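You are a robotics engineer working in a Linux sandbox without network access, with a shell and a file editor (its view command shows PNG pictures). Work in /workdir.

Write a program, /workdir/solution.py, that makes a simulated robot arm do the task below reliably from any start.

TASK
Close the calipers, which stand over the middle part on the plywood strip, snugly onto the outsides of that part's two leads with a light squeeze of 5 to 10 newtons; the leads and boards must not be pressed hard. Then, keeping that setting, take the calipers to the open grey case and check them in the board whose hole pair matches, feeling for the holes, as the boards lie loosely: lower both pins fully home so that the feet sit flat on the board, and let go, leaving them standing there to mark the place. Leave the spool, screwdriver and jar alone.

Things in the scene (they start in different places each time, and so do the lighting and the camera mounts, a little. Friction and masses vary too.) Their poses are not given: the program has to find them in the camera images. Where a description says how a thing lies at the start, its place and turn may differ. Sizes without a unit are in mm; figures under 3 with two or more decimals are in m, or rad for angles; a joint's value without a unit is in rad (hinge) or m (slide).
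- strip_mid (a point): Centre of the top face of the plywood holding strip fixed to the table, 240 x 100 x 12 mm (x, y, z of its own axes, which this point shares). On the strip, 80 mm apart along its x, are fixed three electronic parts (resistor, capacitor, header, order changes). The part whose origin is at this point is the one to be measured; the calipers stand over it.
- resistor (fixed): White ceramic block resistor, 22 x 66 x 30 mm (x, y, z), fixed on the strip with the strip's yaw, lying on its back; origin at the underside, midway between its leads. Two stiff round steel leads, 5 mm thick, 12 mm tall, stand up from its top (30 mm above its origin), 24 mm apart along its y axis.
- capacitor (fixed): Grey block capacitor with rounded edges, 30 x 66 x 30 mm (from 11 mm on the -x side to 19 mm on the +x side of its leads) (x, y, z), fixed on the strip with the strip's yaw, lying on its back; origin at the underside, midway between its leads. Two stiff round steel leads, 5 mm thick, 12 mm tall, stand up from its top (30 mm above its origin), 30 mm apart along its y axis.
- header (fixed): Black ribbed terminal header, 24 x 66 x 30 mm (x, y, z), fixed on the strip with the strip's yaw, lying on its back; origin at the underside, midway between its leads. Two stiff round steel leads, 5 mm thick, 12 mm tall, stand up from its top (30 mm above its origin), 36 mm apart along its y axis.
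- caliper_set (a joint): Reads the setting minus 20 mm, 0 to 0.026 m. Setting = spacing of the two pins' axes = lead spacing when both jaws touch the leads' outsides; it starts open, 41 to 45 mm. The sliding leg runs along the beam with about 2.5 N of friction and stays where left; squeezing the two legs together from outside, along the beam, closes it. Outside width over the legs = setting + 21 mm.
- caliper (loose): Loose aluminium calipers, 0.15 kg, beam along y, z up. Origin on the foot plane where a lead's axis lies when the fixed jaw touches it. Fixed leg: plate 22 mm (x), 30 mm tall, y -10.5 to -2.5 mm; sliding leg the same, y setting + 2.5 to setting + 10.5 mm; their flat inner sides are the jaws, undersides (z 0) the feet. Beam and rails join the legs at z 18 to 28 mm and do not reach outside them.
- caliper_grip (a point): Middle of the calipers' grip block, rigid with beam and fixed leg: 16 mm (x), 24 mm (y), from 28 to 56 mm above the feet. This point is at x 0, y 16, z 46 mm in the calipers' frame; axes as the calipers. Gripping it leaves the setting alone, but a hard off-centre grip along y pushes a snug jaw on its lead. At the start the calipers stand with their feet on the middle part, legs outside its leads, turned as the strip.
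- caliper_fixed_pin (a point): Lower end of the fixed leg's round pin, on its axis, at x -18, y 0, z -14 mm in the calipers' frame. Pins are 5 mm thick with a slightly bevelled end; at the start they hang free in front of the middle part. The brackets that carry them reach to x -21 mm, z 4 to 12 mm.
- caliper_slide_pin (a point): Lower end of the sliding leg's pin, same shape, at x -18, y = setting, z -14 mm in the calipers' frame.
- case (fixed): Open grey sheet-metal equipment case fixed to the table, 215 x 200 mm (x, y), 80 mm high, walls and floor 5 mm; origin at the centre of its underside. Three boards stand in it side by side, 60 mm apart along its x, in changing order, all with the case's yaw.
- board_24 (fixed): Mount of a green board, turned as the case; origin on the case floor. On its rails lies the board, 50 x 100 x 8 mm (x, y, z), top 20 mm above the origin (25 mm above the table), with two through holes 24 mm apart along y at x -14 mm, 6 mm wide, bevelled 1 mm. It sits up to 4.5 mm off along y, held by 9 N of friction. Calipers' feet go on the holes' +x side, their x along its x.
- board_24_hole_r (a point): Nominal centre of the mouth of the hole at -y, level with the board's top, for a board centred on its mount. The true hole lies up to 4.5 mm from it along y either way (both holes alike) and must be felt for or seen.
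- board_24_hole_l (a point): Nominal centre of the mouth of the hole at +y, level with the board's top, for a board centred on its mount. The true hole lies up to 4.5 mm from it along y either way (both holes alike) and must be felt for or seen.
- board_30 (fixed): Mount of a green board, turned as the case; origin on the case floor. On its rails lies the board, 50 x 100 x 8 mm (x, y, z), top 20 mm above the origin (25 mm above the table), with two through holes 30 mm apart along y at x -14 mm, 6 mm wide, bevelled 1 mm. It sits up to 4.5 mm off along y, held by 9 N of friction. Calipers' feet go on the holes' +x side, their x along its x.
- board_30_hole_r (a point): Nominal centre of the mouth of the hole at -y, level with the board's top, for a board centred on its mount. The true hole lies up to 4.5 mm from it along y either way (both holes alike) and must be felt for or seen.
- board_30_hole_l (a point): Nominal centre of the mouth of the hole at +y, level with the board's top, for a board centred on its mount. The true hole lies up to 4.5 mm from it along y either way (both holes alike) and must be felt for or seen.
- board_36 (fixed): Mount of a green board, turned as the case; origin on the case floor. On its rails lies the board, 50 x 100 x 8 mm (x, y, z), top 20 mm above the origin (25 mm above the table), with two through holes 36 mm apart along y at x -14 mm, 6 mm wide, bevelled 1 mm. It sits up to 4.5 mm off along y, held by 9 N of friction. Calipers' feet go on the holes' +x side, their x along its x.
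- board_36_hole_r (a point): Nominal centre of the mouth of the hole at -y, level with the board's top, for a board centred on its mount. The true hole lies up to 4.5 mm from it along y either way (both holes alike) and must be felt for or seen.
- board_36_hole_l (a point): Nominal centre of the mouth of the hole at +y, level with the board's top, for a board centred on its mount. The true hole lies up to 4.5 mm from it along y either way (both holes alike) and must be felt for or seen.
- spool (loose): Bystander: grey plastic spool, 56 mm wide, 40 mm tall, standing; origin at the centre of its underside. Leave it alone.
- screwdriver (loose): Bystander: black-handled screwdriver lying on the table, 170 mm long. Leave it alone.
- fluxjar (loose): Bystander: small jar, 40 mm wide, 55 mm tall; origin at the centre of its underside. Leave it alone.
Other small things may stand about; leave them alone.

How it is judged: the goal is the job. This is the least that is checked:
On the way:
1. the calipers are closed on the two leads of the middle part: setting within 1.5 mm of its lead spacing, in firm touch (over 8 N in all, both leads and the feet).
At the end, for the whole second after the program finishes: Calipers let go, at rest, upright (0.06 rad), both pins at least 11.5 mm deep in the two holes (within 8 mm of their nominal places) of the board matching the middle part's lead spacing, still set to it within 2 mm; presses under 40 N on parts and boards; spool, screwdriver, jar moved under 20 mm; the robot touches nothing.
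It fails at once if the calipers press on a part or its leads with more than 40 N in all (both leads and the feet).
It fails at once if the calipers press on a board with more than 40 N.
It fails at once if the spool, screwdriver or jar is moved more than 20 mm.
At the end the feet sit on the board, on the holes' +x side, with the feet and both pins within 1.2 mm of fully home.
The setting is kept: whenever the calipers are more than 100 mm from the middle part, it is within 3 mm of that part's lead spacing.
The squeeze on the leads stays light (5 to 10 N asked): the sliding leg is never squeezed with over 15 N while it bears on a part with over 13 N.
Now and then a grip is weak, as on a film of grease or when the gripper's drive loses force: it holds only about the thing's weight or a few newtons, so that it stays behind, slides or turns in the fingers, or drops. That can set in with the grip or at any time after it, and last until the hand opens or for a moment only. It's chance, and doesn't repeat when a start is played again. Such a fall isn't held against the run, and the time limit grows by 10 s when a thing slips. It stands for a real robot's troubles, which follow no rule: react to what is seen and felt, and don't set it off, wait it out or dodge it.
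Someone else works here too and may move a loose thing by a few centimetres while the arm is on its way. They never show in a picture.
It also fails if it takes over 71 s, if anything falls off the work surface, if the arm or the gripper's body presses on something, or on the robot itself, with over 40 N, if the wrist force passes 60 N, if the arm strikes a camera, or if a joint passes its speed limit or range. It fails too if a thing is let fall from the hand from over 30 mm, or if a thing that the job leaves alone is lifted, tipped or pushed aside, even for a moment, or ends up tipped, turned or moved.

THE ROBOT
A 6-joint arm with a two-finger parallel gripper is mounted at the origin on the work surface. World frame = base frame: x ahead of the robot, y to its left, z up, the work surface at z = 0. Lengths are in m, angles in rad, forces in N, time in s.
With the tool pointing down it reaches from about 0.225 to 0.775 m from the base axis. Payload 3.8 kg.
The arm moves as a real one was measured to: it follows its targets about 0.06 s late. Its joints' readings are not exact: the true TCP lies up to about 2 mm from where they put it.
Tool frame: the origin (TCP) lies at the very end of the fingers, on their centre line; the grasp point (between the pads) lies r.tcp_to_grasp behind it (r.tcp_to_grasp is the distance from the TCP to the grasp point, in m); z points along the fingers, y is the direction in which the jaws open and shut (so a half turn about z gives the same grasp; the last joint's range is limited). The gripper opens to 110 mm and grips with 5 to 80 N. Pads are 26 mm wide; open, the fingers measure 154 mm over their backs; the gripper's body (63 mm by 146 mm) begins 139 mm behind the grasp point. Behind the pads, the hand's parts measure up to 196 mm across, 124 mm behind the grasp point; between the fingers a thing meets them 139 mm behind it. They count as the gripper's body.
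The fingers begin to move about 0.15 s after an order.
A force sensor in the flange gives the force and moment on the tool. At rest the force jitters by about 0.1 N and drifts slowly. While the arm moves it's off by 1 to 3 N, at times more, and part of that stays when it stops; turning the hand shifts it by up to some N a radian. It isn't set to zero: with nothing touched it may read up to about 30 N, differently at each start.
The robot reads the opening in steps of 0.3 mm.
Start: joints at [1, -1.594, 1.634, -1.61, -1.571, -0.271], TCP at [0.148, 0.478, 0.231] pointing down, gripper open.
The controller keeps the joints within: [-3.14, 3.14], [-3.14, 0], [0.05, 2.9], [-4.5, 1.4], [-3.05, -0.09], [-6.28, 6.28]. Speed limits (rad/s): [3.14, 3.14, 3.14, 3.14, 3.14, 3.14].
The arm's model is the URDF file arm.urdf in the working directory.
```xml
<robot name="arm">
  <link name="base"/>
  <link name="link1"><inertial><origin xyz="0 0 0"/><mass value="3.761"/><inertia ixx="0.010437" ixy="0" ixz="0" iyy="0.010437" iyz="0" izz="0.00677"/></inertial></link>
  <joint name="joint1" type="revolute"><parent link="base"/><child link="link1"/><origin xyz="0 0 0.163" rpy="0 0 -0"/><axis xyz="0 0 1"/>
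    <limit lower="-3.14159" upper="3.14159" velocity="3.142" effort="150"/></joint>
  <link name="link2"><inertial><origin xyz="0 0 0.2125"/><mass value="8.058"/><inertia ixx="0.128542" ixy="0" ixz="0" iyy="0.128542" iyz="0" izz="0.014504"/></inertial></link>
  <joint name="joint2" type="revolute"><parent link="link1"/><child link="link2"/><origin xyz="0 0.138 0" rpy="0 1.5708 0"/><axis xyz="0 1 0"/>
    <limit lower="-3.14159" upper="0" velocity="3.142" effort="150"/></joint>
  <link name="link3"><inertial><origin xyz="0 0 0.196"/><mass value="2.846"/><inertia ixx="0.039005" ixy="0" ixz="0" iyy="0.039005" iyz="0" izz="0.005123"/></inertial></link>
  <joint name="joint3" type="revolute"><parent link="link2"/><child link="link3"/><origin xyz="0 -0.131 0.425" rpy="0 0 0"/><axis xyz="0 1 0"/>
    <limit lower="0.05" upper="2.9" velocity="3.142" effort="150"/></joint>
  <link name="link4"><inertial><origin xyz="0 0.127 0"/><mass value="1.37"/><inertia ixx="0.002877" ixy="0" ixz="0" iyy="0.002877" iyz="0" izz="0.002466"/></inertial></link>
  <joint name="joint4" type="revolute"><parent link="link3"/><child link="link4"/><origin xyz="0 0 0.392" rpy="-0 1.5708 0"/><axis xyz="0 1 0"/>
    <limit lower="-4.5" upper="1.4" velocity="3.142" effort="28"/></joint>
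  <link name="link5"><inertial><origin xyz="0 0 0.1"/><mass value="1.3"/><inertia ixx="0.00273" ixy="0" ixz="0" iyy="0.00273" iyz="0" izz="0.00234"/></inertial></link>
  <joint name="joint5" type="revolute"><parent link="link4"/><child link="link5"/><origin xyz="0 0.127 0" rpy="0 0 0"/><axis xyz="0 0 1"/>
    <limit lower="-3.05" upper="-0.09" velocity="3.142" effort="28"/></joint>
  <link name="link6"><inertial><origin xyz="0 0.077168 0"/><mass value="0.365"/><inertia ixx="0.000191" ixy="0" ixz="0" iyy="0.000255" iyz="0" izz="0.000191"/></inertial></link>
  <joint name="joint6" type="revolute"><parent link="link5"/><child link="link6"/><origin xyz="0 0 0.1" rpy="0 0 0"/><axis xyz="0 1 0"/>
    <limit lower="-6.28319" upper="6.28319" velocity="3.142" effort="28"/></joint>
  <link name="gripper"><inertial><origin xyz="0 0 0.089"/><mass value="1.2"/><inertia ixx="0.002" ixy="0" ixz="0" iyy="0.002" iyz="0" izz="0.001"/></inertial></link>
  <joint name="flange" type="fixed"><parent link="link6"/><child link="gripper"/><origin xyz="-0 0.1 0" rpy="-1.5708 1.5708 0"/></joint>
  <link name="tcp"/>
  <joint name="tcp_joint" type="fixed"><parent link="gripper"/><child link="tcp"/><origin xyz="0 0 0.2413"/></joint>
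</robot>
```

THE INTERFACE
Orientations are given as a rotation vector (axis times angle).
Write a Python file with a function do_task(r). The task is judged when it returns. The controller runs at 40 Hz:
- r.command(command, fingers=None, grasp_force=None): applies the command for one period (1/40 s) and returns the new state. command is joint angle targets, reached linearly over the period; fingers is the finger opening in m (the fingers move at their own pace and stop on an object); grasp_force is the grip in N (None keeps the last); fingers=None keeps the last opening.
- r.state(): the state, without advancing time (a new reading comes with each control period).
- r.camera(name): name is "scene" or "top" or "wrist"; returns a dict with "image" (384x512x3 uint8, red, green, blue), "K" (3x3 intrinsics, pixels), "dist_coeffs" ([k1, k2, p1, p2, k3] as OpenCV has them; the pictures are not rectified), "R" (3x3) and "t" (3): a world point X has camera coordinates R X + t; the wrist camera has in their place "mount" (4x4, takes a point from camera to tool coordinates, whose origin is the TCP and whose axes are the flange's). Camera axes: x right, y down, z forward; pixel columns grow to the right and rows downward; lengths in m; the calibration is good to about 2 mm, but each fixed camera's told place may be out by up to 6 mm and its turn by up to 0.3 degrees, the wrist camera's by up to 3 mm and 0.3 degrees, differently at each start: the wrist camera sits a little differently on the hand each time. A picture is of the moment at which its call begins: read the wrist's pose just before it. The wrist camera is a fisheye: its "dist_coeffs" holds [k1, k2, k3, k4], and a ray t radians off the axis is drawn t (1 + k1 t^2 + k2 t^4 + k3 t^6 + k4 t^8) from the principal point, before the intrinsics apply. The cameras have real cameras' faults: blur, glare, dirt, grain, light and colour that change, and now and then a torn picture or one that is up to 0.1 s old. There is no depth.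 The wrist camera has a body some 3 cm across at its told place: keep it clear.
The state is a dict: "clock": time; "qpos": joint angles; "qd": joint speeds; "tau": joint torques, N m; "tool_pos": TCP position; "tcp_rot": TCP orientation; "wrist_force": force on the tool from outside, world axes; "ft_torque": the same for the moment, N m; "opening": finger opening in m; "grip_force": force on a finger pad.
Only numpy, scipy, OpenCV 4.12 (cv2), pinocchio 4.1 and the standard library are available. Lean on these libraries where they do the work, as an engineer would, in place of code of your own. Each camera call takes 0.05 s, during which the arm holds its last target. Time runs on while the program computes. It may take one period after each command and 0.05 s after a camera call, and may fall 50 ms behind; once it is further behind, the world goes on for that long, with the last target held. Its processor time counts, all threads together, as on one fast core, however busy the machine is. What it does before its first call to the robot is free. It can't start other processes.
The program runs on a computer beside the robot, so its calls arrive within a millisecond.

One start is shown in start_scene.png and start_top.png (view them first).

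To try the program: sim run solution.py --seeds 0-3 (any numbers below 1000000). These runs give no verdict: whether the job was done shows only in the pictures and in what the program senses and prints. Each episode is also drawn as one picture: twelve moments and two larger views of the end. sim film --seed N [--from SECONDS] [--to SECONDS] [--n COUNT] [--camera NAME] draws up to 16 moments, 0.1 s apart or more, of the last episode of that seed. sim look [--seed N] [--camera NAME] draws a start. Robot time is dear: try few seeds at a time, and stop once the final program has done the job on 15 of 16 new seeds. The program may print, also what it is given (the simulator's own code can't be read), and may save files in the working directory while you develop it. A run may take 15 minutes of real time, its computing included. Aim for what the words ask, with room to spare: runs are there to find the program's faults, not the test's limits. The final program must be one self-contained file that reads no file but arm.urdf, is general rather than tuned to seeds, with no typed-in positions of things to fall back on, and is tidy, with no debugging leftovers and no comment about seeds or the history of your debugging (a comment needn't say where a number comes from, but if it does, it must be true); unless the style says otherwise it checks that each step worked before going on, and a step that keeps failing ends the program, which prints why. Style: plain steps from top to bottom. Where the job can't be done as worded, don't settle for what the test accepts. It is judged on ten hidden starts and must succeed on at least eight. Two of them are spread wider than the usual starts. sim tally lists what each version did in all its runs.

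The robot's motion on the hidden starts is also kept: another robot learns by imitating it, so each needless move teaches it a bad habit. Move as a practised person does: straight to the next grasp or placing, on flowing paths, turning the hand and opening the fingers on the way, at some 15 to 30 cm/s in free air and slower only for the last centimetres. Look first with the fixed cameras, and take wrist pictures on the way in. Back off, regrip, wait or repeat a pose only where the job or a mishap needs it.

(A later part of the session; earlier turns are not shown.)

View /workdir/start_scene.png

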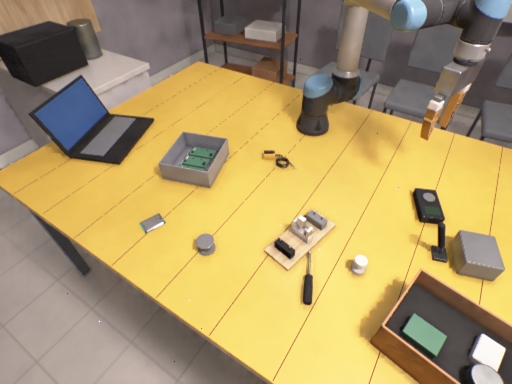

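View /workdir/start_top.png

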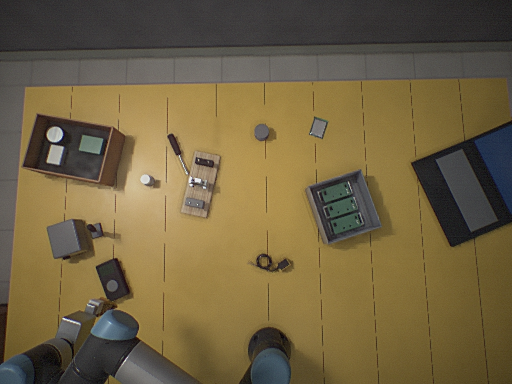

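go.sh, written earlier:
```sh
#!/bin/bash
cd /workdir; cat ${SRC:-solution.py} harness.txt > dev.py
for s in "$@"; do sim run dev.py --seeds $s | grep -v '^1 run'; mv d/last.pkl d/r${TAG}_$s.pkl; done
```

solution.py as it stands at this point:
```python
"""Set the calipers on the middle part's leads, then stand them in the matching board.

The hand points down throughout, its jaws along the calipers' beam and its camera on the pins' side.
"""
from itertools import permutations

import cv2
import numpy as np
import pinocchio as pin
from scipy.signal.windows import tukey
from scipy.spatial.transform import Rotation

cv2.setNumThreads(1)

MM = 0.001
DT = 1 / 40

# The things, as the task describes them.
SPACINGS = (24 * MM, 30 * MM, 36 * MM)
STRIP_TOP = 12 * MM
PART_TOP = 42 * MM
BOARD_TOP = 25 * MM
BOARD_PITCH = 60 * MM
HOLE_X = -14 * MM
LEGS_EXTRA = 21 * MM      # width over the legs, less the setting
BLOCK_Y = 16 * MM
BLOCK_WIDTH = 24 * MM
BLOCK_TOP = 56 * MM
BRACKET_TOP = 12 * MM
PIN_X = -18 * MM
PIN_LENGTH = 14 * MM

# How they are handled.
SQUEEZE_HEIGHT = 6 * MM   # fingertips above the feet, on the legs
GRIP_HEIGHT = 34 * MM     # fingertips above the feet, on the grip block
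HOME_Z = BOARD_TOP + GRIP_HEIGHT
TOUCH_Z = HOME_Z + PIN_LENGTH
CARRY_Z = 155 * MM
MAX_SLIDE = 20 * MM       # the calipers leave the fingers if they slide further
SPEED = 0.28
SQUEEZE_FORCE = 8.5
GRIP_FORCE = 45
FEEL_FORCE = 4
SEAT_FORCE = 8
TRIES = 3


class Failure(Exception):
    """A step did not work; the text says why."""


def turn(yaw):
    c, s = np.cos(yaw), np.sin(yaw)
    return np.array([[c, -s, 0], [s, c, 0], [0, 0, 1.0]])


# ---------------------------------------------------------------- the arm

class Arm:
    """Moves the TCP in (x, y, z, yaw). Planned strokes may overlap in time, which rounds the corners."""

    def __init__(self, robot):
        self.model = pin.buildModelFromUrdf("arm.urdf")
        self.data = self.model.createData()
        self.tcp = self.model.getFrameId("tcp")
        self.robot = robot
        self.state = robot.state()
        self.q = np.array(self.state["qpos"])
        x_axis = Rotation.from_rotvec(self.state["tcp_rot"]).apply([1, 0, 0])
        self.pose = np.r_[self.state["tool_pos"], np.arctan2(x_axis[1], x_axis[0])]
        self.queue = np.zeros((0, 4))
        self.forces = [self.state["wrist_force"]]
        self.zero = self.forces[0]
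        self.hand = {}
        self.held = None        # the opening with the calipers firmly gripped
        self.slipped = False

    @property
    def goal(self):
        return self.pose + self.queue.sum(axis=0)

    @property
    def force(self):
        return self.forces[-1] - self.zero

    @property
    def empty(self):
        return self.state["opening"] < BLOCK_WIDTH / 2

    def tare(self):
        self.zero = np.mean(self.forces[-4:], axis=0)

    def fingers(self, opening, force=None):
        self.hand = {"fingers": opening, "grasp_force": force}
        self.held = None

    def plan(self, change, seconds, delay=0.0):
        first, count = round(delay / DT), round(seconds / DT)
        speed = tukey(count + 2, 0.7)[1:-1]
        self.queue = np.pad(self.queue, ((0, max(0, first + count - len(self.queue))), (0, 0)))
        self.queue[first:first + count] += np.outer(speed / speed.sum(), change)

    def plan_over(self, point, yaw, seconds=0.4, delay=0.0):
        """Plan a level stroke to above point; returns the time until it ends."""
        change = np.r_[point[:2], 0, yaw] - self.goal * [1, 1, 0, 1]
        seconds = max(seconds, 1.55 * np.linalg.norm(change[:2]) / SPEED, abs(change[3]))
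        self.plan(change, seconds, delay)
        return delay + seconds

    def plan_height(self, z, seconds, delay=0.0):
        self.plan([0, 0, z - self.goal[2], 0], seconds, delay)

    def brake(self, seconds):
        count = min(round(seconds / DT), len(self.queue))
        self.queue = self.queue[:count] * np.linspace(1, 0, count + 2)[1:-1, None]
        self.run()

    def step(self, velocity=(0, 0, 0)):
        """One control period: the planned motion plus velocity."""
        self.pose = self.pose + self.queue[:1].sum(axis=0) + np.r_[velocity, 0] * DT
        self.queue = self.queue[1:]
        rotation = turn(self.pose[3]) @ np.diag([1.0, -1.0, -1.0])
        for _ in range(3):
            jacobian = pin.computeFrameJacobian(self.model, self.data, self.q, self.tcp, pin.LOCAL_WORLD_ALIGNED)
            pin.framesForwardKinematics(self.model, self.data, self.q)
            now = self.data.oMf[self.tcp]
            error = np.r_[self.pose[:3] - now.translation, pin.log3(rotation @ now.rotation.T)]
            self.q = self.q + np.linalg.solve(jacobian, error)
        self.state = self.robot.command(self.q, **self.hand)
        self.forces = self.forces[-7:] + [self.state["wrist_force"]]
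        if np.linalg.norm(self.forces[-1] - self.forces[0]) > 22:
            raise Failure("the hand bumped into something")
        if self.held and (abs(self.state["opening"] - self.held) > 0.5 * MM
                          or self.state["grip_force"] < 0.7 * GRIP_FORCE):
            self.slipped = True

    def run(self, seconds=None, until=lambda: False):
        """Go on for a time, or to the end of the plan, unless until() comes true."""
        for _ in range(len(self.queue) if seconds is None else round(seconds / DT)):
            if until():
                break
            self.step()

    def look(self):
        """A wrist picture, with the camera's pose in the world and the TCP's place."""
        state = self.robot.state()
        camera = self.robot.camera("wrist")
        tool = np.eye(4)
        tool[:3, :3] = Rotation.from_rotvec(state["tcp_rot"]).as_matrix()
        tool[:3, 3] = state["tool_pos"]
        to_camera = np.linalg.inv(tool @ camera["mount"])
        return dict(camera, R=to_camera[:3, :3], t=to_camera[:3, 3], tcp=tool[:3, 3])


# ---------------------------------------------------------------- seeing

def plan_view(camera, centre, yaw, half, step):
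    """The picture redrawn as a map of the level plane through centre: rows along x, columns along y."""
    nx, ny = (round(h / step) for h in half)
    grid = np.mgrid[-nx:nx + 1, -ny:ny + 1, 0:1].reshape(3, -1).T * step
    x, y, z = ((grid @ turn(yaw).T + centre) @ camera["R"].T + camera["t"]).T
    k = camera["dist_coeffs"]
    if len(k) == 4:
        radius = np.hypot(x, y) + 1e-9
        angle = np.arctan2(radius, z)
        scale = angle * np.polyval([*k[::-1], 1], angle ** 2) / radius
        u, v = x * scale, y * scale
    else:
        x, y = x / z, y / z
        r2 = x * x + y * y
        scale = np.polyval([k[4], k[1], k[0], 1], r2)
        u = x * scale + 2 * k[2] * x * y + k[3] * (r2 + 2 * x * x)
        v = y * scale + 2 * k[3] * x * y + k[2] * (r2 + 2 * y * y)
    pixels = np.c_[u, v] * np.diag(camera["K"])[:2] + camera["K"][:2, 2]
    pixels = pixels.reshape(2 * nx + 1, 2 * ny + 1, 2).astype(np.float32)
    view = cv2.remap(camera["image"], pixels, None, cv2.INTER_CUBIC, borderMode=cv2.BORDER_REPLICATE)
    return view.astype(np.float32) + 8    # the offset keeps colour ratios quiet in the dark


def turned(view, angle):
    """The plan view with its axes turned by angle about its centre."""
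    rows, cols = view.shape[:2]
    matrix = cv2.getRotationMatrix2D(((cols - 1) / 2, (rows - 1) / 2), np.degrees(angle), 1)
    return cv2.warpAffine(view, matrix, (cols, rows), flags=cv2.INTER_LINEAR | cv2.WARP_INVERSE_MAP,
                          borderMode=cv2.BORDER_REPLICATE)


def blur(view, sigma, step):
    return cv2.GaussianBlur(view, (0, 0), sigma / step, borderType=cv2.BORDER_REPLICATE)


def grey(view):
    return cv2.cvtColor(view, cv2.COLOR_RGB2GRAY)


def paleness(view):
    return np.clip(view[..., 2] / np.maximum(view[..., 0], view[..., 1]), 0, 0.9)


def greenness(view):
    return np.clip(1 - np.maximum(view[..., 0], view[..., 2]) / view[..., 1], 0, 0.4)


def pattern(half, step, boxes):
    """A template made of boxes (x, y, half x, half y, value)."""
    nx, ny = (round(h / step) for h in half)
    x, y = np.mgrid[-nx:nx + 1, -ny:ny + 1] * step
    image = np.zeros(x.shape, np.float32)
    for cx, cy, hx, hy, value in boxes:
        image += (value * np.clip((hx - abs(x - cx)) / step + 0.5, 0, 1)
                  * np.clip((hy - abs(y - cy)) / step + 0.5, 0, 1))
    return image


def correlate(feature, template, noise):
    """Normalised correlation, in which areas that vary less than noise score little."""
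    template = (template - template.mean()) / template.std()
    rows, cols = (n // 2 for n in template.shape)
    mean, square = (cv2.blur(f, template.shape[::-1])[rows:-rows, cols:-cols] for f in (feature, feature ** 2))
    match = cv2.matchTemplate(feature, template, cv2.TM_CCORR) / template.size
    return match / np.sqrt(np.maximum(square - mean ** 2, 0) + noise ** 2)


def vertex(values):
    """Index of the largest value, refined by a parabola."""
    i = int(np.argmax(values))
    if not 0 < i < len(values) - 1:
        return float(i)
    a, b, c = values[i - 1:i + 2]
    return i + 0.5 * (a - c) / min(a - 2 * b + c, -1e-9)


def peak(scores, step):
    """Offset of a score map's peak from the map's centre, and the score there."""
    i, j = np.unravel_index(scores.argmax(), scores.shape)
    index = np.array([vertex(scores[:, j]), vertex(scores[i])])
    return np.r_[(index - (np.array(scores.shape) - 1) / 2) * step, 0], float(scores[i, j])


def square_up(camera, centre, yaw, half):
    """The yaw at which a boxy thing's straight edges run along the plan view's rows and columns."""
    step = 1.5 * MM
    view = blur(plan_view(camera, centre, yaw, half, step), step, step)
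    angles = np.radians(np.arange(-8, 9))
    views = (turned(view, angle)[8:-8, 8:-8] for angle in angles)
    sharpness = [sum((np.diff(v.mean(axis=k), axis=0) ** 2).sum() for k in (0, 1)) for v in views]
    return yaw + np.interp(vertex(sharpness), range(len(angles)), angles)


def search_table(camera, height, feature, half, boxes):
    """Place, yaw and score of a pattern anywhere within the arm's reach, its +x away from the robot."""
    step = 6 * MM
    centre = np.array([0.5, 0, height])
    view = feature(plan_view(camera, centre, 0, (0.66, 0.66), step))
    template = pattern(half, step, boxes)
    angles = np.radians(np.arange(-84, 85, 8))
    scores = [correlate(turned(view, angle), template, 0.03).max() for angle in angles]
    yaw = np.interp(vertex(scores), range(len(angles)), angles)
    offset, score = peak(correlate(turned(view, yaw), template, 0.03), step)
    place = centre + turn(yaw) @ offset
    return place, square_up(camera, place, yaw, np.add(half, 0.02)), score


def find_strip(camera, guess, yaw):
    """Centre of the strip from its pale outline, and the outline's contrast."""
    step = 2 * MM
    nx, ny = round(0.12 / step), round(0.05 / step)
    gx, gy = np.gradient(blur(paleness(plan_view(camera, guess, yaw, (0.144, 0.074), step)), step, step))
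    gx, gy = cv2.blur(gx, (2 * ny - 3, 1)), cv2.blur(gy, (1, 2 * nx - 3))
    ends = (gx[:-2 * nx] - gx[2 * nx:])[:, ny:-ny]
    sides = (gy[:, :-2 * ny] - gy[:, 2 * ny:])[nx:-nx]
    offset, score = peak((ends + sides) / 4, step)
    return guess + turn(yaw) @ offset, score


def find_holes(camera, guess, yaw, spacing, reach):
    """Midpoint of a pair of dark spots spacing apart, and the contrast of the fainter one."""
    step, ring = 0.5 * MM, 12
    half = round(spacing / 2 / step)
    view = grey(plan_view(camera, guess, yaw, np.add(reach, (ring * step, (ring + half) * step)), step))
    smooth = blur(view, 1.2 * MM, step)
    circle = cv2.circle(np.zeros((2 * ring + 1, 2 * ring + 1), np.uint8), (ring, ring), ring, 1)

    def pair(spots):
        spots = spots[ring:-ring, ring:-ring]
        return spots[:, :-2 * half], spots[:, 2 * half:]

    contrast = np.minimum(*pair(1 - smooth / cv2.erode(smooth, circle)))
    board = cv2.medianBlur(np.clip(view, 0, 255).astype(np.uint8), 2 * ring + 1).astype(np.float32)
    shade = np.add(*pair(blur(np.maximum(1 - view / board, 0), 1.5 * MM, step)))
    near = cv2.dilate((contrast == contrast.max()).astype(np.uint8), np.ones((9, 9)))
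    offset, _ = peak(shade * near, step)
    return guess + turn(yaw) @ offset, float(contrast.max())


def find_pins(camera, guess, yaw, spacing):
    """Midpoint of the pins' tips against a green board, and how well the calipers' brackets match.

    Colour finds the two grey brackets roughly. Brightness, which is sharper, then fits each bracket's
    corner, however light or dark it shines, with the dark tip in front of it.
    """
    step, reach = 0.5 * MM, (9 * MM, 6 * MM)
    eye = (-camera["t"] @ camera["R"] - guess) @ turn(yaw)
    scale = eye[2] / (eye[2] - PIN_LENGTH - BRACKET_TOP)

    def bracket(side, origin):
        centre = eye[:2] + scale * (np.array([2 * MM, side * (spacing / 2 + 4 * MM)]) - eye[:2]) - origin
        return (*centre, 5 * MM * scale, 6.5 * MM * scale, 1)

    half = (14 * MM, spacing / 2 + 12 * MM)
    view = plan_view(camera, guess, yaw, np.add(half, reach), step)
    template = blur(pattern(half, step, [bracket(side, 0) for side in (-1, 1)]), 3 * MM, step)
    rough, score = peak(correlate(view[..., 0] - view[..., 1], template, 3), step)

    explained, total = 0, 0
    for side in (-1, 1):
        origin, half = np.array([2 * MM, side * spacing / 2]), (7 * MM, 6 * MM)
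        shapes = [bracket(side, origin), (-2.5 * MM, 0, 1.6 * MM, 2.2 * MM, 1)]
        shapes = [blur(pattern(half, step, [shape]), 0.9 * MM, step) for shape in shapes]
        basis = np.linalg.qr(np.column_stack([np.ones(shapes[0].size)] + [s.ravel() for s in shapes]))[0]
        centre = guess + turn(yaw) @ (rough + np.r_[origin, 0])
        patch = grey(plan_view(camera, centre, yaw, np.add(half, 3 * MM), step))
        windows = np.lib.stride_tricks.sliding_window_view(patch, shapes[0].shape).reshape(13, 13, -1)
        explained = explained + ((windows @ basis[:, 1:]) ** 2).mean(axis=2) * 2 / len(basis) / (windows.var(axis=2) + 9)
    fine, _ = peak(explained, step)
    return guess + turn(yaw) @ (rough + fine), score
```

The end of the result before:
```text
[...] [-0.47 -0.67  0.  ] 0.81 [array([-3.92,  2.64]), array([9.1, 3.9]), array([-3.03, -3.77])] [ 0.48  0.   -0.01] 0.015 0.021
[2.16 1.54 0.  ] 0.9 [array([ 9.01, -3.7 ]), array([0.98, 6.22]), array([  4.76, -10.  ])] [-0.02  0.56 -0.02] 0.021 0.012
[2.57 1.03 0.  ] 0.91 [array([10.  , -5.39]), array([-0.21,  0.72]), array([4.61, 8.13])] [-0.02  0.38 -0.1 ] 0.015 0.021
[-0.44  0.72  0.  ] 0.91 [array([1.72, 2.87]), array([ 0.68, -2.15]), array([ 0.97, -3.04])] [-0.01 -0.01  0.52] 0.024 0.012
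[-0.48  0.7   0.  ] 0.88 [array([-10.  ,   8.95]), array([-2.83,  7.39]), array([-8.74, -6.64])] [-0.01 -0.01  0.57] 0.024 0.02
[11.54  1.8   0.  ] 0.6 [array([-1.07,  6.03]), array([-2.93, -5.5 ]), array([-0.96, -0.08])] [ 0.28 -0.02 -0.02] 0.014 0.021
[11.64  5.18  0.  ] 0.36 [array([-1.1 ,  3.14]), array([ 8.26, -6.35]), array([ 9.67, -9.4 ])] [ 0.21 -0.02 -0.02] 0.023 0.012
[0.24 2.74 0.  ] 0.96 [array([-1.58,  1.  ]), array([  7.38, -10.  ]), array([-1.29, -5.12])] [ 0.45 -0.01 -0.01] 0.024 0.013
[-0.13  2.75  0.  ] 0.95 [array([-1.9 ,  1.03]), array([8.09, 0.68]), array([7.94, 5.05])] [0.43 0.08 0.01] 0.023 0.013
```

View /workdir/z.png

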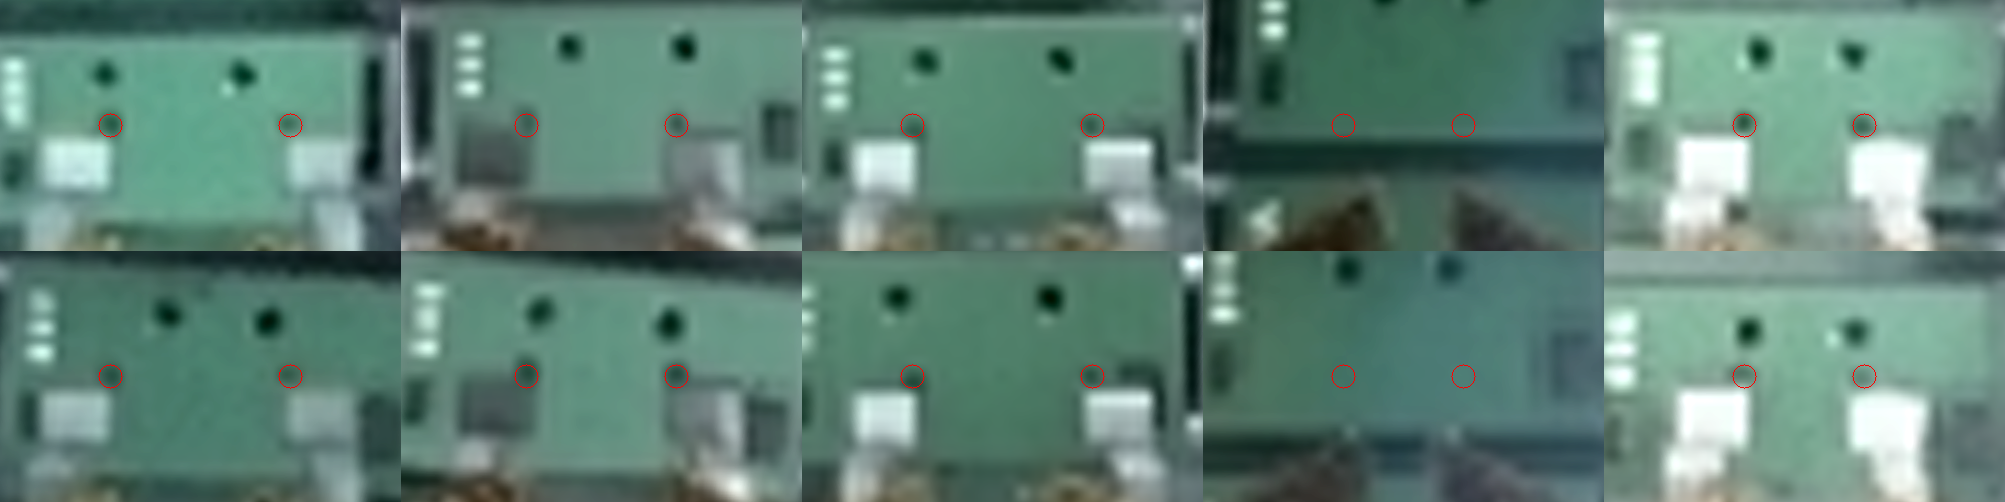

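```bash
cd /workdir; python3 - <<'E'
s=open('solution.py').read()
s=s.replace("    explained, total = 0, 0\n","    explained = 0\n")
s=s.replace("""        explained = explained + ((windows @ basis[:, 1:]) ** 2).mean(axis=2) * 2 / len(basis) / (windows.var(axis=2) + 9)
""","""        explained = explained + ((windows @ basis[:, 1:]) ** 2).sum(axis=2) / (windows.var(axis=2) + 9)
""")
s+='''

# ---------------------------------------------------------------- feeling

def yielding(force, ignore):
    """The velocity with which the hand gives way to the part of a force beyond ignore."""
    return np.clip(np.sign(force) * np.maximum(np.abs(force) - ignore, 0) * 2 * MM, -12 * MM, 12 * MM)


def pressing(arm, push, speed=10 * MM):
    """The vertical velocity that lowers the hand at speed until it bears on something with push."""
    return np.clip((arm.force[2] - push) * speed / max(push, FEEL_FORCE), -speed, speed)


def close_centred(arm, width, force):
    """Close gently, from width, while the hand shifts sideways until both fingers bear alike."""
    side = turn(arm.pose[3])[:, 1]
    calm = 0
    for i in range(round(2.5 / DT)):
        arm.fingers(max(width - 55 * MM * i * DT, 0), force)
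        if i < 7:       # the fingers have not arrived yet
            arm.tare()
        before = arm.state["opening"]
        arm.step(side * yielding(arm.force @ side, 0.6))
        still = abs(arm.state["opening"] - before) < 0.4 * MM and abs(arm.force @ side) < 1.2
        calm = calm + 1 if still and arm.state["grip_force"] > 0.8 * force else 0
        if calm == 4:
            break


def lower(arm, push, floor, quick=(0, 0)):
    """Lower until the hand rests with push, yielding sideways; faster between the two heights quick."""
    calm = 0
    for _ in range(round(8 / DT)):
        velocity = yielding(arm.force, 1.2)
        velocity[2] = pressing(arm, push, 20 * MM if quick[0] < arm.pose[2] < quick[1] else 10 * MM)
        arm.step(velocity)
        calm = calm + 1 if np.linalg.norm(velocity) < 2 * MM else 0
        if calm == 4:
            return
        if arm.pose[2] < floor:
            raise Failure("the hand met nothing where it should have come to rest")


def captive(arm):
    """Whether the pins are in holes: they then resist a nudge both ways along the beam."""
    side, start = turn(arm.pose[3])[:, 1], arm.pose[:3].copy()
    blocked = []
    for way in (side, -side):
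        for _ in range(round(1 / DT)):
            if arm.force @ way < -4 or (arm.pose[:3] - start) @ way > 2.5 * MM:
                break
            arm.step(way * 7 * MM + [0, 0, pressing(arm, FEEL_FORCE)])
        blocked.append(arm.force @ way < -3)
        if not blocked[0]:
            break
    return all(blocked)


def feel_for_holes(arm, centre):
    """Slide the pins lightly over the board in a spiral about centre until they drop in."""
    top, angle, gain = arm.pose[2], 0.0, 1.8 * MM / (2 * np.pi)
    while gain * angle < 5 * MM and not arm.empty:
        gap = centre[:2] + gain * angle * np.array([np.cos(angle), np.sin(angle)]) - arm.pose[:2]
        distance = np.linalg.norm(gap) + 1e-9
        if distance < 0.5 * MM or np.linalg.norm(arm.force[:2]) > 4:
            angle += 8 * MM * DT / (gain * np.hypot(1, angle))
        along = gap / distance * min(distance / DT, 8 * MM) + yielding(arm.force[:2], 3)
        arm.step(np.r_[along, pressing(arm, FEEL_FORCE)])
        if arm.pose[2] < top - 0.6 * MM:
            lower(arm, FEEL_FORCE, HOME_Z - 10 * MM)
            if arm.pose[2] < top - 4 * MM:
                return True
            top = arm.pose[2]
    return False


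# ---------------------------------------------------------------- the steps

def survey(robot):
    """From the top camera: the strip, the case's yaw, and each spacing's pair of holes."""
    for _ in range(TRIES):
        shots = [robot.camera("top") for _ in range(3)]
        top = dict(shots[0], image=np.median([shot["image"] for shot in shots], axis=0).astype(np.uint8))
        parts = [(x, 0, 0.013, 0.033, 0.7) for x in (-0.08, 0, 0.08)]
        strip, strip_yaw, strip_score = search_table(top, STRIP_TOP, paleness, (0.14, 0.07),
                                                     [(0, 0, 0.12, 0.05, 1)] + parts)
        strip, _ = find_strip(top, strip, strip_yaw)
        slots = BOARD_PITCH * np.array([-1, 0, 1])
        case, case_yaw, case_score = search_table(top, BOARD_TOP, greenness, (0.11, 0.1),
                                                  [(x, 0, 0.025, 0.05, 1) for x in slots])
        pairs = {(i, spacing): find_holes(top, case + turn(case_yaw) @ [x + HOLE_X, 0, 0], case_yaw, spacing,
                                          (4 * MM, 8 * MM))
                 for i, x in enumerate(slots) for spacing in SPACINGS}
        order = max(permutations(SPACINGS), key=lambda o: sum(pairs[key][1] for key in enumerate(o)))
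        holes_seen = sum(pairs[key][1] > 0.1 for key in enumerate(order))
        print("DBG top", strip, np.degrees([strip_yaw, case_yaw]), np.array([strip_score, case_score]), np.array([pairs[key][1] for key in enumerate(order)]), np.array(order))
        if strip_score > 0.55 and case_score > 0.4 and holes_seen >= 2:
            return strip, strip_yaw, case_yaw, {spacing: pairs[i, spacing][0] for i, spacing in enumerate(order)}
    raise Failure("the top camera does not show the strip and the boards' holes")


def reach_legs(arm, strip, yaw):
    """Bring the open fingers down outside the calipers' legs; returns the strip as the wrist camera sees it."""
    arm.fingers(92 * MM)
    seconds = arm.plan_over(strip, yaw)
    arm.plan_height(PART_TOP + BLOCK_TOP + 17 * MM, seconds - 0.3, 0.5)
    arm.plan_height(PART_TOP + SQUEEZE_HEIGHT, 1.0, seconds - 0.1)
    arm.run(seconds + 0.05)
    for _ in range(TRIES):
        seen, contrast = find_strip(arm.look(), strip, yaw)
        print("DBG strip", (seen - strip) * 1e3, contrast)
        if contrast > 0.012 and np.linalg.norm(seen - strip) < 20 * MM:
            arm.plan_over(seen, yaw, 0.5)
            arm.run(len(arm.queue) * DT - 0.1)
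            return seen
    raise Failure("the wrist camera does not show the strip")


def measure(arm):
    """Squeeze the legs onto the leads; returns the lead spacing and leaves the hand centred on the leads."""
    for _ in range(TRIES):
        close_centred(arm, 76 * MM, 5)
        arm.fingers(30 * MM, SQUEEZE_FORCE)
        arm.run(0.35)
        width, force = arm.state["opening"], arm.state["grip_force"]
        print("DBG width", width, force, arm.force)
        spacing = min(SPACINGS, key=lambda s: abs(s + LEGS_EXTRA - width))
        snug = abs(spacing + LEGS_EXTRA - PAD_GIVE - width) < 0.9 * MM and force > 0.85 * SQUEEZE_FORCE
        arm.fingers(width + 12 * MM if snug else 80 * MM)
        arm.run(0.2 if snug else 0.4)
        if snug:
            return spacing
    raise Failure(f"the calipers did not close on the leads ({width / MM:.1f} mm over the legs, {force:.1f} N)")


def pick_up(arm, block, yaw, goal, goal_yaw):
    """Grip the block and lift the calipers clear of the leads, already bound for above goal."""
    for _ in range(TRIES):
        arm.plan_over(block, yaw, 0.45, 0.1)
        arm.plan_height(block[2], 0.55)
        arm.run(len(arm.queue) * DT - 0.1)
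        close_centred(arm, BLOCK_WIDTH + 8 * MM, 8)
        arm.fingers(0, GRIP_FORCE)
        arm.run(0.15)
        print("DBG grip", arm.state["opening"], arm.state["grip_force"], (arm.pose[:3] - block) @ turn(yaw) * 1e3)
        if abs(arm.state["opening"] - BLOCK_WIDTH) < 4 * MM and arm.state["grip_force"] > 0.8 * GRIP_FORCE:
            arm.held, arm.slipped = arm.state["opening"], False
            arm.plan_height(CARRY_Z, 1.1)
            arm.plan_over(goal, goal_yaw, delay=0.55)
            arm.run(until=lambda: arm.slipped or arm.pose[2] > block[2] + 9 * MM)
            if not arm.slipped:
                arm.run(until=lambda: arm.empty or arm.pose[2] > block[2] + 45 * MM)
                if not arm.empty:
                    return
            arm.brake(0.15)
            if not arm.empty:       # still on the leads: set them back before letting go
                arm.tare()
                arm.plan_height(block[2] + 2 * MM, 0.5)
                arm.run(until=lambda: arm.force[2] > 5)
                arm.brake(0)
        print("weak grip: gripping again")
        arm.fingers(BLOCK_WIDTH + 24 * MM)
        arm.run(0.35)
    raise Failure("could not get a firm grip on the calipers")


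def check_held(arm):
    if arm.empty:
        arm.brake(0.4)
        raise Failure("the calipers fell out of the fingers")


def carry(arm):
    """Finish the flight to the board, coming down to where the wrist camera sees both pins and holes."""
    arm.run(len(arm.queue) * DT - 0.5, until=lambda: arm.empty)
    check_held(arm)
    arm.plan_height(TOUCH_Z + (45 if arm.slipped else 33) * MM, 0.85, 0.15 if arm.slipped else 0)
    arm.run(until=lambda: arm.empty)
    check_held(arm)


def aim(arm, holes, yaw, spacing):
    """Where the TCP must be for the pins to touch the holes, and the slope of the line of sight to the pins.

    Pins and holes are measured in the same picture, so the camera's own errors drop out.
    """
    slide = MAX_SLIDE / 3 if arm.slipped else 0
    nominal = turn(yaw) @ [PIN_X, spacing / 2 - BLOCK_Y, -GRIP_HEIGHT - PIN_LENGTH - slide]
    aims = []
    for _ in range(2 * TRIES):
        camera = arm.look()
        pins, match = find_pins(camera, camera["tcp"] + nominal, yaw, spacing)
        seen, contrast = find_holes(camera, holes, yaw, spacing, (8 * MM, 10 * MM))
        print("DBG aim", (pins - camera["tcp"] - nominal) @ turn(yaw) * 1e3, round(match, 2), (seen - holes) @ turn(yaw) * 1e3, round(contrast, 2), arm.slipped, arm.state["opening"])
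        if match > 0.55 and contrast > 0.1:
            target = seen - (pins - camera["tcp"])
            for earlier in aims:
                if np.linalg.norm(target - earlier) < 1 * MM:
                    sight = pins + camera["t"] @ camera["R"]
                    return (target + earlier) / 2, sight / sight[2], seen
            aims.append(target)
    raise Failure("the wrist camera does not show the pins over a matching pair of holes")


def insert(arm, holes, yaw, spacing):
    """Lower the pins into the holes, feeling for them if they land on the board."""
    for _ in range(TRIES):
        target, sight, holes = aim(arm, holes, yaw, spacing)
        start = TOUCH_Z + 7 * MM + (MAX_SLIDE if arm.slipped else 0)
        arm.plan_over(target, yaw, 0.45)
        arm.plan_height(start + 0.65 * 10 * MM, 0.5)
        for _ in range(round(0.65 / DT)):
            arm.step([0, 0, -10 * MM])
        check_held(arm)
        arm.tare()
        lower(arm, FEEL_FORCE, HOME_Z - 10 * MM, (0, 0) if arm.slipped else (HOME_Z + 5 * MM, TOUCH_Z - 5 * MM))
        print("DBG first rest", (arm.pose[:3] - target) @ turn(yaw) * 1e3, (arm.pose[2] - HOME_Z) * 1e3, arm.force, arm.slipped)
        if arm.pose[2] < HOME_Z + 4.5 * MM:
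            return holes
        if (arm.slipped or arm.pose[2] < TOUCH_Z - 3 * MM) and captive(arm):
            return holes
        if feel_for_holes(arm, target + sight * (arm.pose[2] - target[2])):
            print("DBG felt", (arm.pose[:3] - target) @ turn(yaw) * 1e3, (arm.pose[2] - HOME_Z) * 1e3, arm.force)
            return holes
        check_held(arm)
        print("no holes felt: looking again")
        arm.plan([0, 0, 33 * MM, 0], 0.7)
        arm.plan_over(target + turn(yaw) @ [STAND_OFF, 0, 0], yaw, 0.5, 0.2)
        arm.run()
    raise Failure("the pins did not find the holes")


def seat_and_let_go(arm):
    """Press the feet flat and open the hand. If the grip slipped, press the block home with the fingertips."""
    lower(arm, SEAT_FORCE, HOME_Z - 10 * MM)
    home = not arm.slipped and abs(arm.pose[2] - HOME_Z) < 3.5 * MM
    print("DBG seat", (arm.pose[2] - HOME_Z) * 1e3, arm.force, home)
    arm.fingers(BLOCK_WIDTH + 20 * MM)
    arm.run(0.3)
    if home:
        return
    block_z = BOARD_TOP + BLOCK_TOP
    arm.plan_height(block_z + 12 * MM, 0.6)
    arm.run()
    arm.fingers(8 * MM)
    arm.run(0.35)
    arm.tare()
    lower(arm, SEAT_FORCE, block_z - 8 * MM)
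    print("DBG pressed", (arm.pose[2] - block_z) * 1e3, arm.force)
    if abs(arm.pose[2] - block_z) > 3.5 * MM:
        raise Failure("the calipers do not go fully home")


def withdraw(arm, holes, yaw, spacing):
    """Rise out of the case and see that the calipers were left standing in the holes."""
    arm.plan_height(0.13, 0.8)
    arm.run()
    home = holes - [0, 0, PIN_LENGTH]
    for _ in range(TRIES):
        pins, match = find_pins(arm.look(), home, yaw, spacing)
        print("DBG end", (pins - home) @ turn(yaw) * 1e3, match)
        if match > 0.4 and np.linalg.norm(pins - home) < 5 * MM:
            return
    raise Failure("the calipers are not seen standing in the holes")


def do_task(r):
    arm = Arm(r)
    try:
        strip, strip_yaw, case_yaw, hole_pairs = survey(r)
        seen = reach_legs(arm, strip, strip_yaw)
        spacing = measure(arm)

        # The top camera is out by much the same amount at the case as it proved to be at the strip.
        holes = hole_pairs[spacing] + seen - strip
        block = np.r_[arm.pose[:2], PART_TOP + GRIP_HEIGHT] + turn(strip_yaw) @ [0, BLOCK_Y - spacing / 2, 0]
        above_holes = holes + turn(case_yaw) @ [STAND_OFF - PIN_X, BLOCK_Y - spacing / 2, 0]
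        pick_up(arm, block, strip_yaw, above_holes, case_yaw)
        carry(arm)
        holes = insert(arm, holes, case_yaw, spacing)
        seat_and_let_go(arm)
        withdraw(arm, holes, case_yaw, spacing)
        print(f"done: the calipers stand in the {spacing / MM:.0f} mm board")
    except Failure as reason:
        print(f"stopped: {reason}")
'''
s=s.replace("SPEED = 0.28\n","STAND_OFF = 5 * MM        # the pins arrive this far past the holes, so as not to hide them\nPAD_GIVE = 1 * MM         # the opening reads this much under the width in a light squeeze\nSPEED = 0.28\n")
open('solution.py','w').write(s)
E
./go.sh 1 3 5 6
```

```text
seed 1: ran (15.8 s)
  peaks (forces smoothed over 0.04 s; joint_speed as a share of its limit): {'wrist_N': 6.91, 'joint_speed': 0.62}
  printed:
    DBG top [0.5024 0.2077 0.012 ] [18.2295 22.7925] [0.928  0.7446] [0.1923 0.3736 0.3076] [0.024 0.036 0.03 ]
    DBG strip [ 7.9022 -5.7965  0.    ] 0.04821374639868736
    DBG width 0.055943999999999994 8.496863096952438 [-0.2604  0.7963  0.3278]
    DBG grip 0.021608 45.00006858732377 [ 0. -0. -0.]
    DBG aim [ 0.3415 -0.9156  0.    ] 0.84 [-0.1667 -1.6063  0.    ] 0.6 False 0.021608
    DBG aim [ 0.3495 -0.9237  0.    ] 0.83 [-0.2065 -1.6747  0.    ] 0.61 False 0.021608
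    DBG first rest [-0.      0.     -0.6964] 13.303610754741895 [-0.4649  0.7119  3.0666] False
    DBG felt [  0.5083  -0.5545 -14.252 ] -0.2520003762780665 [0.1419 1.1965 3.6   ]
    DBG seat -0.6139844680081857 [-1.247   1.4358  8.0965] True
    DBG end [ 7.2292 -7.8268  0.    ] 0.6587622761726379
    DBG end [ 7.096  -7.8387  0.    ] 0.654729425907135
    DBG end [ 7.1362 -8.0433  0.    ] 0.6805062890052795
    stopped: the calipers are not seen standing in the holes
seed 1 drawn, picture: /workdir/pics/film_16_1.png
seed 3: ran (18.2 s)
  peaks (forces smoothed over 0.04 s; joint_speed as a share of its limit): {'wrist_N': 7.3, 'joint_speed': 0.53}
  printed:
    DBG top [0.5393 0.1962 0.012 ] [ 2.7553 14.282 ] [0.8725 0.8428] [0.4202 0.3974 0.3283] [0.03  0.036 0.024]
    DBG strip [-0.8984  5.6258  0.    ] 0.0503726601600647
    DBG width 0.050024 8.500016398611479 [-0.3208 -0.4564  0.6346]
    DBG grip 0.021608 44.99999609181657 [-0.      0.0476 -0.    ]
    DBG aim [1.6479 0.9946 0.    ] 0.91 [0.167  1.0579 0.    ] 0.63 False 0.021608
    DBG aim [1.6712 0.9622 0.    ] 0.91 [0.1222 1.0525 0.    ] 0.63 False 0.021608
    DBG first rest [-0.     -0.     -0.7415] 13.258474423415995 [-0.2965  0.4918  3.8783] False
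    DBG felt [  1.0484  -1.1464 -14.2579] -0.2578545172221211 [-0.6909  0.0251  3.9789]
    DBG seat -0.6293708119664287 [-1.4657  0.903   8.0935] True
    DBG end [ 2.9617 -1.283   0.    ] 0.5702698230743408
    done: the calipers stand in the 30 mm board
seed 3 drawn, picture: /workdir/pics/film_17_3.png
seed 5: ran (21.67 s, 0.07 s of it while the program computed)
  peaks (forces smoothed over 0.04 s; joint_speed as a share of its limit): {'wrist_N': 8.46, 'joint_speed': 0.48}
  printed:
    DBG top [0.5837 0.2828 0.012 ] [-8.918 -2.82 ] [0.9012 0.6802] [0.455  0.3987 0.3875] [0.03  0.024 0.036]
    DBG strip [-1.5406  5.7473  0.    ] 0.03790727257728577
    DBG width 0.044104 8.499994771555066 [ 0.2632 -0.5985  0.6647]
    DBG grip 0.021608 44.99981320404913 [ 0.     -0.0237 -0.    ]
    DBG aim [0.1396 2.48   0.    ] 0.89 [ 1.6107 -3.0386  0.    ] 0.53 False 0.021608
    DBG aim [0.0353 2.4902 0.    ] 0.9 [ 1.5793 -3.0274  0.    ] 0.54 False 0.021608
    DBG first rest [ -0.0924   0.2679 -14.3152] -0.3152022255463252 [-0.5752  0.8038  6.6033] False
    DBG seat -0.7979103183539602 [-0.8526  0.7615  7.0986] True
    DBG end [1.8701 0.4638 0.    ] 0.7201651334762573
    done: the calipers stand in the 24 mm board
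seed 5 drawn, picture: /workdir/pics/film_18_5.png
seed 6: ran (23.41 s, 0.06 s of it while the program computed)
  peaks (forces smoothed over 0.04 s; joint_speed as a share of its limit): {'wrist_N': 6.96, 'joint_speed': 0.54}
  printed:
    DBG top [0.5267 0.2809 0.012 ] [-4.8724 -8.3389] [0.915  0.7403] [0.3487 0.5165 0.4181] [0.03  0.036 0.024]
    DBG strip [1.4767 3.7818 0.    ] 0.04250138998031616
    DBG width 0.043808 8.499998045735992 [ 0.1374 -0.7097 -0.1796]
    DBG grip 0.021608 44.99992199416738 [0.     0.0026 0.    ]
    DBG aim [-0.8544  2.1671  0.    ] 0.68 [ 1.3109 -0.3934  0.    ] 0.16 False 0.021608
    DBG aim [6.    1.934 0.   ] 0.68 [ 1.4787 -0.059   0.    ] 0.12 False 0.021608
    DBG aim [6.6268 6.4715 0.    ] 0.68 [ 1.3376 -0.4182  0.    ] 0.14 False 0.021608
    DBG aim [6.   1.78 0.  ] 0.68 [ 1.059  -0.6105  0.    ] 0.12 False 0.021608
    DBG first rest [-0.     0.    -0.382] 13.617960914550995 [0.3637 0.4175 4.6122] False
    DBG felt [ -3.6405  -2.7217 -10.9669] 3.033142271738329 [-0.9351  1.3213  4.4355]
    DBG seat 2.515245099750693 [-1.5147  1.4635  7.7881] False
    DBG pressed -3.1286719258342144 [-0.8124  0.6273  7.1434]
    DBG end [-12.      -2.2129   0.    ] 0.23360097408294678
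    DBG end [-11.1867  -1.997    0.    ] 0.37596723437309265
    DBG end [ 3.6048 -2.314   0.    ] 0.2437618523836136
    stopped: the calipers are not seen standing in the holes
seed 6 drawn, picture: /workdir/pics/film_19_6.png
```

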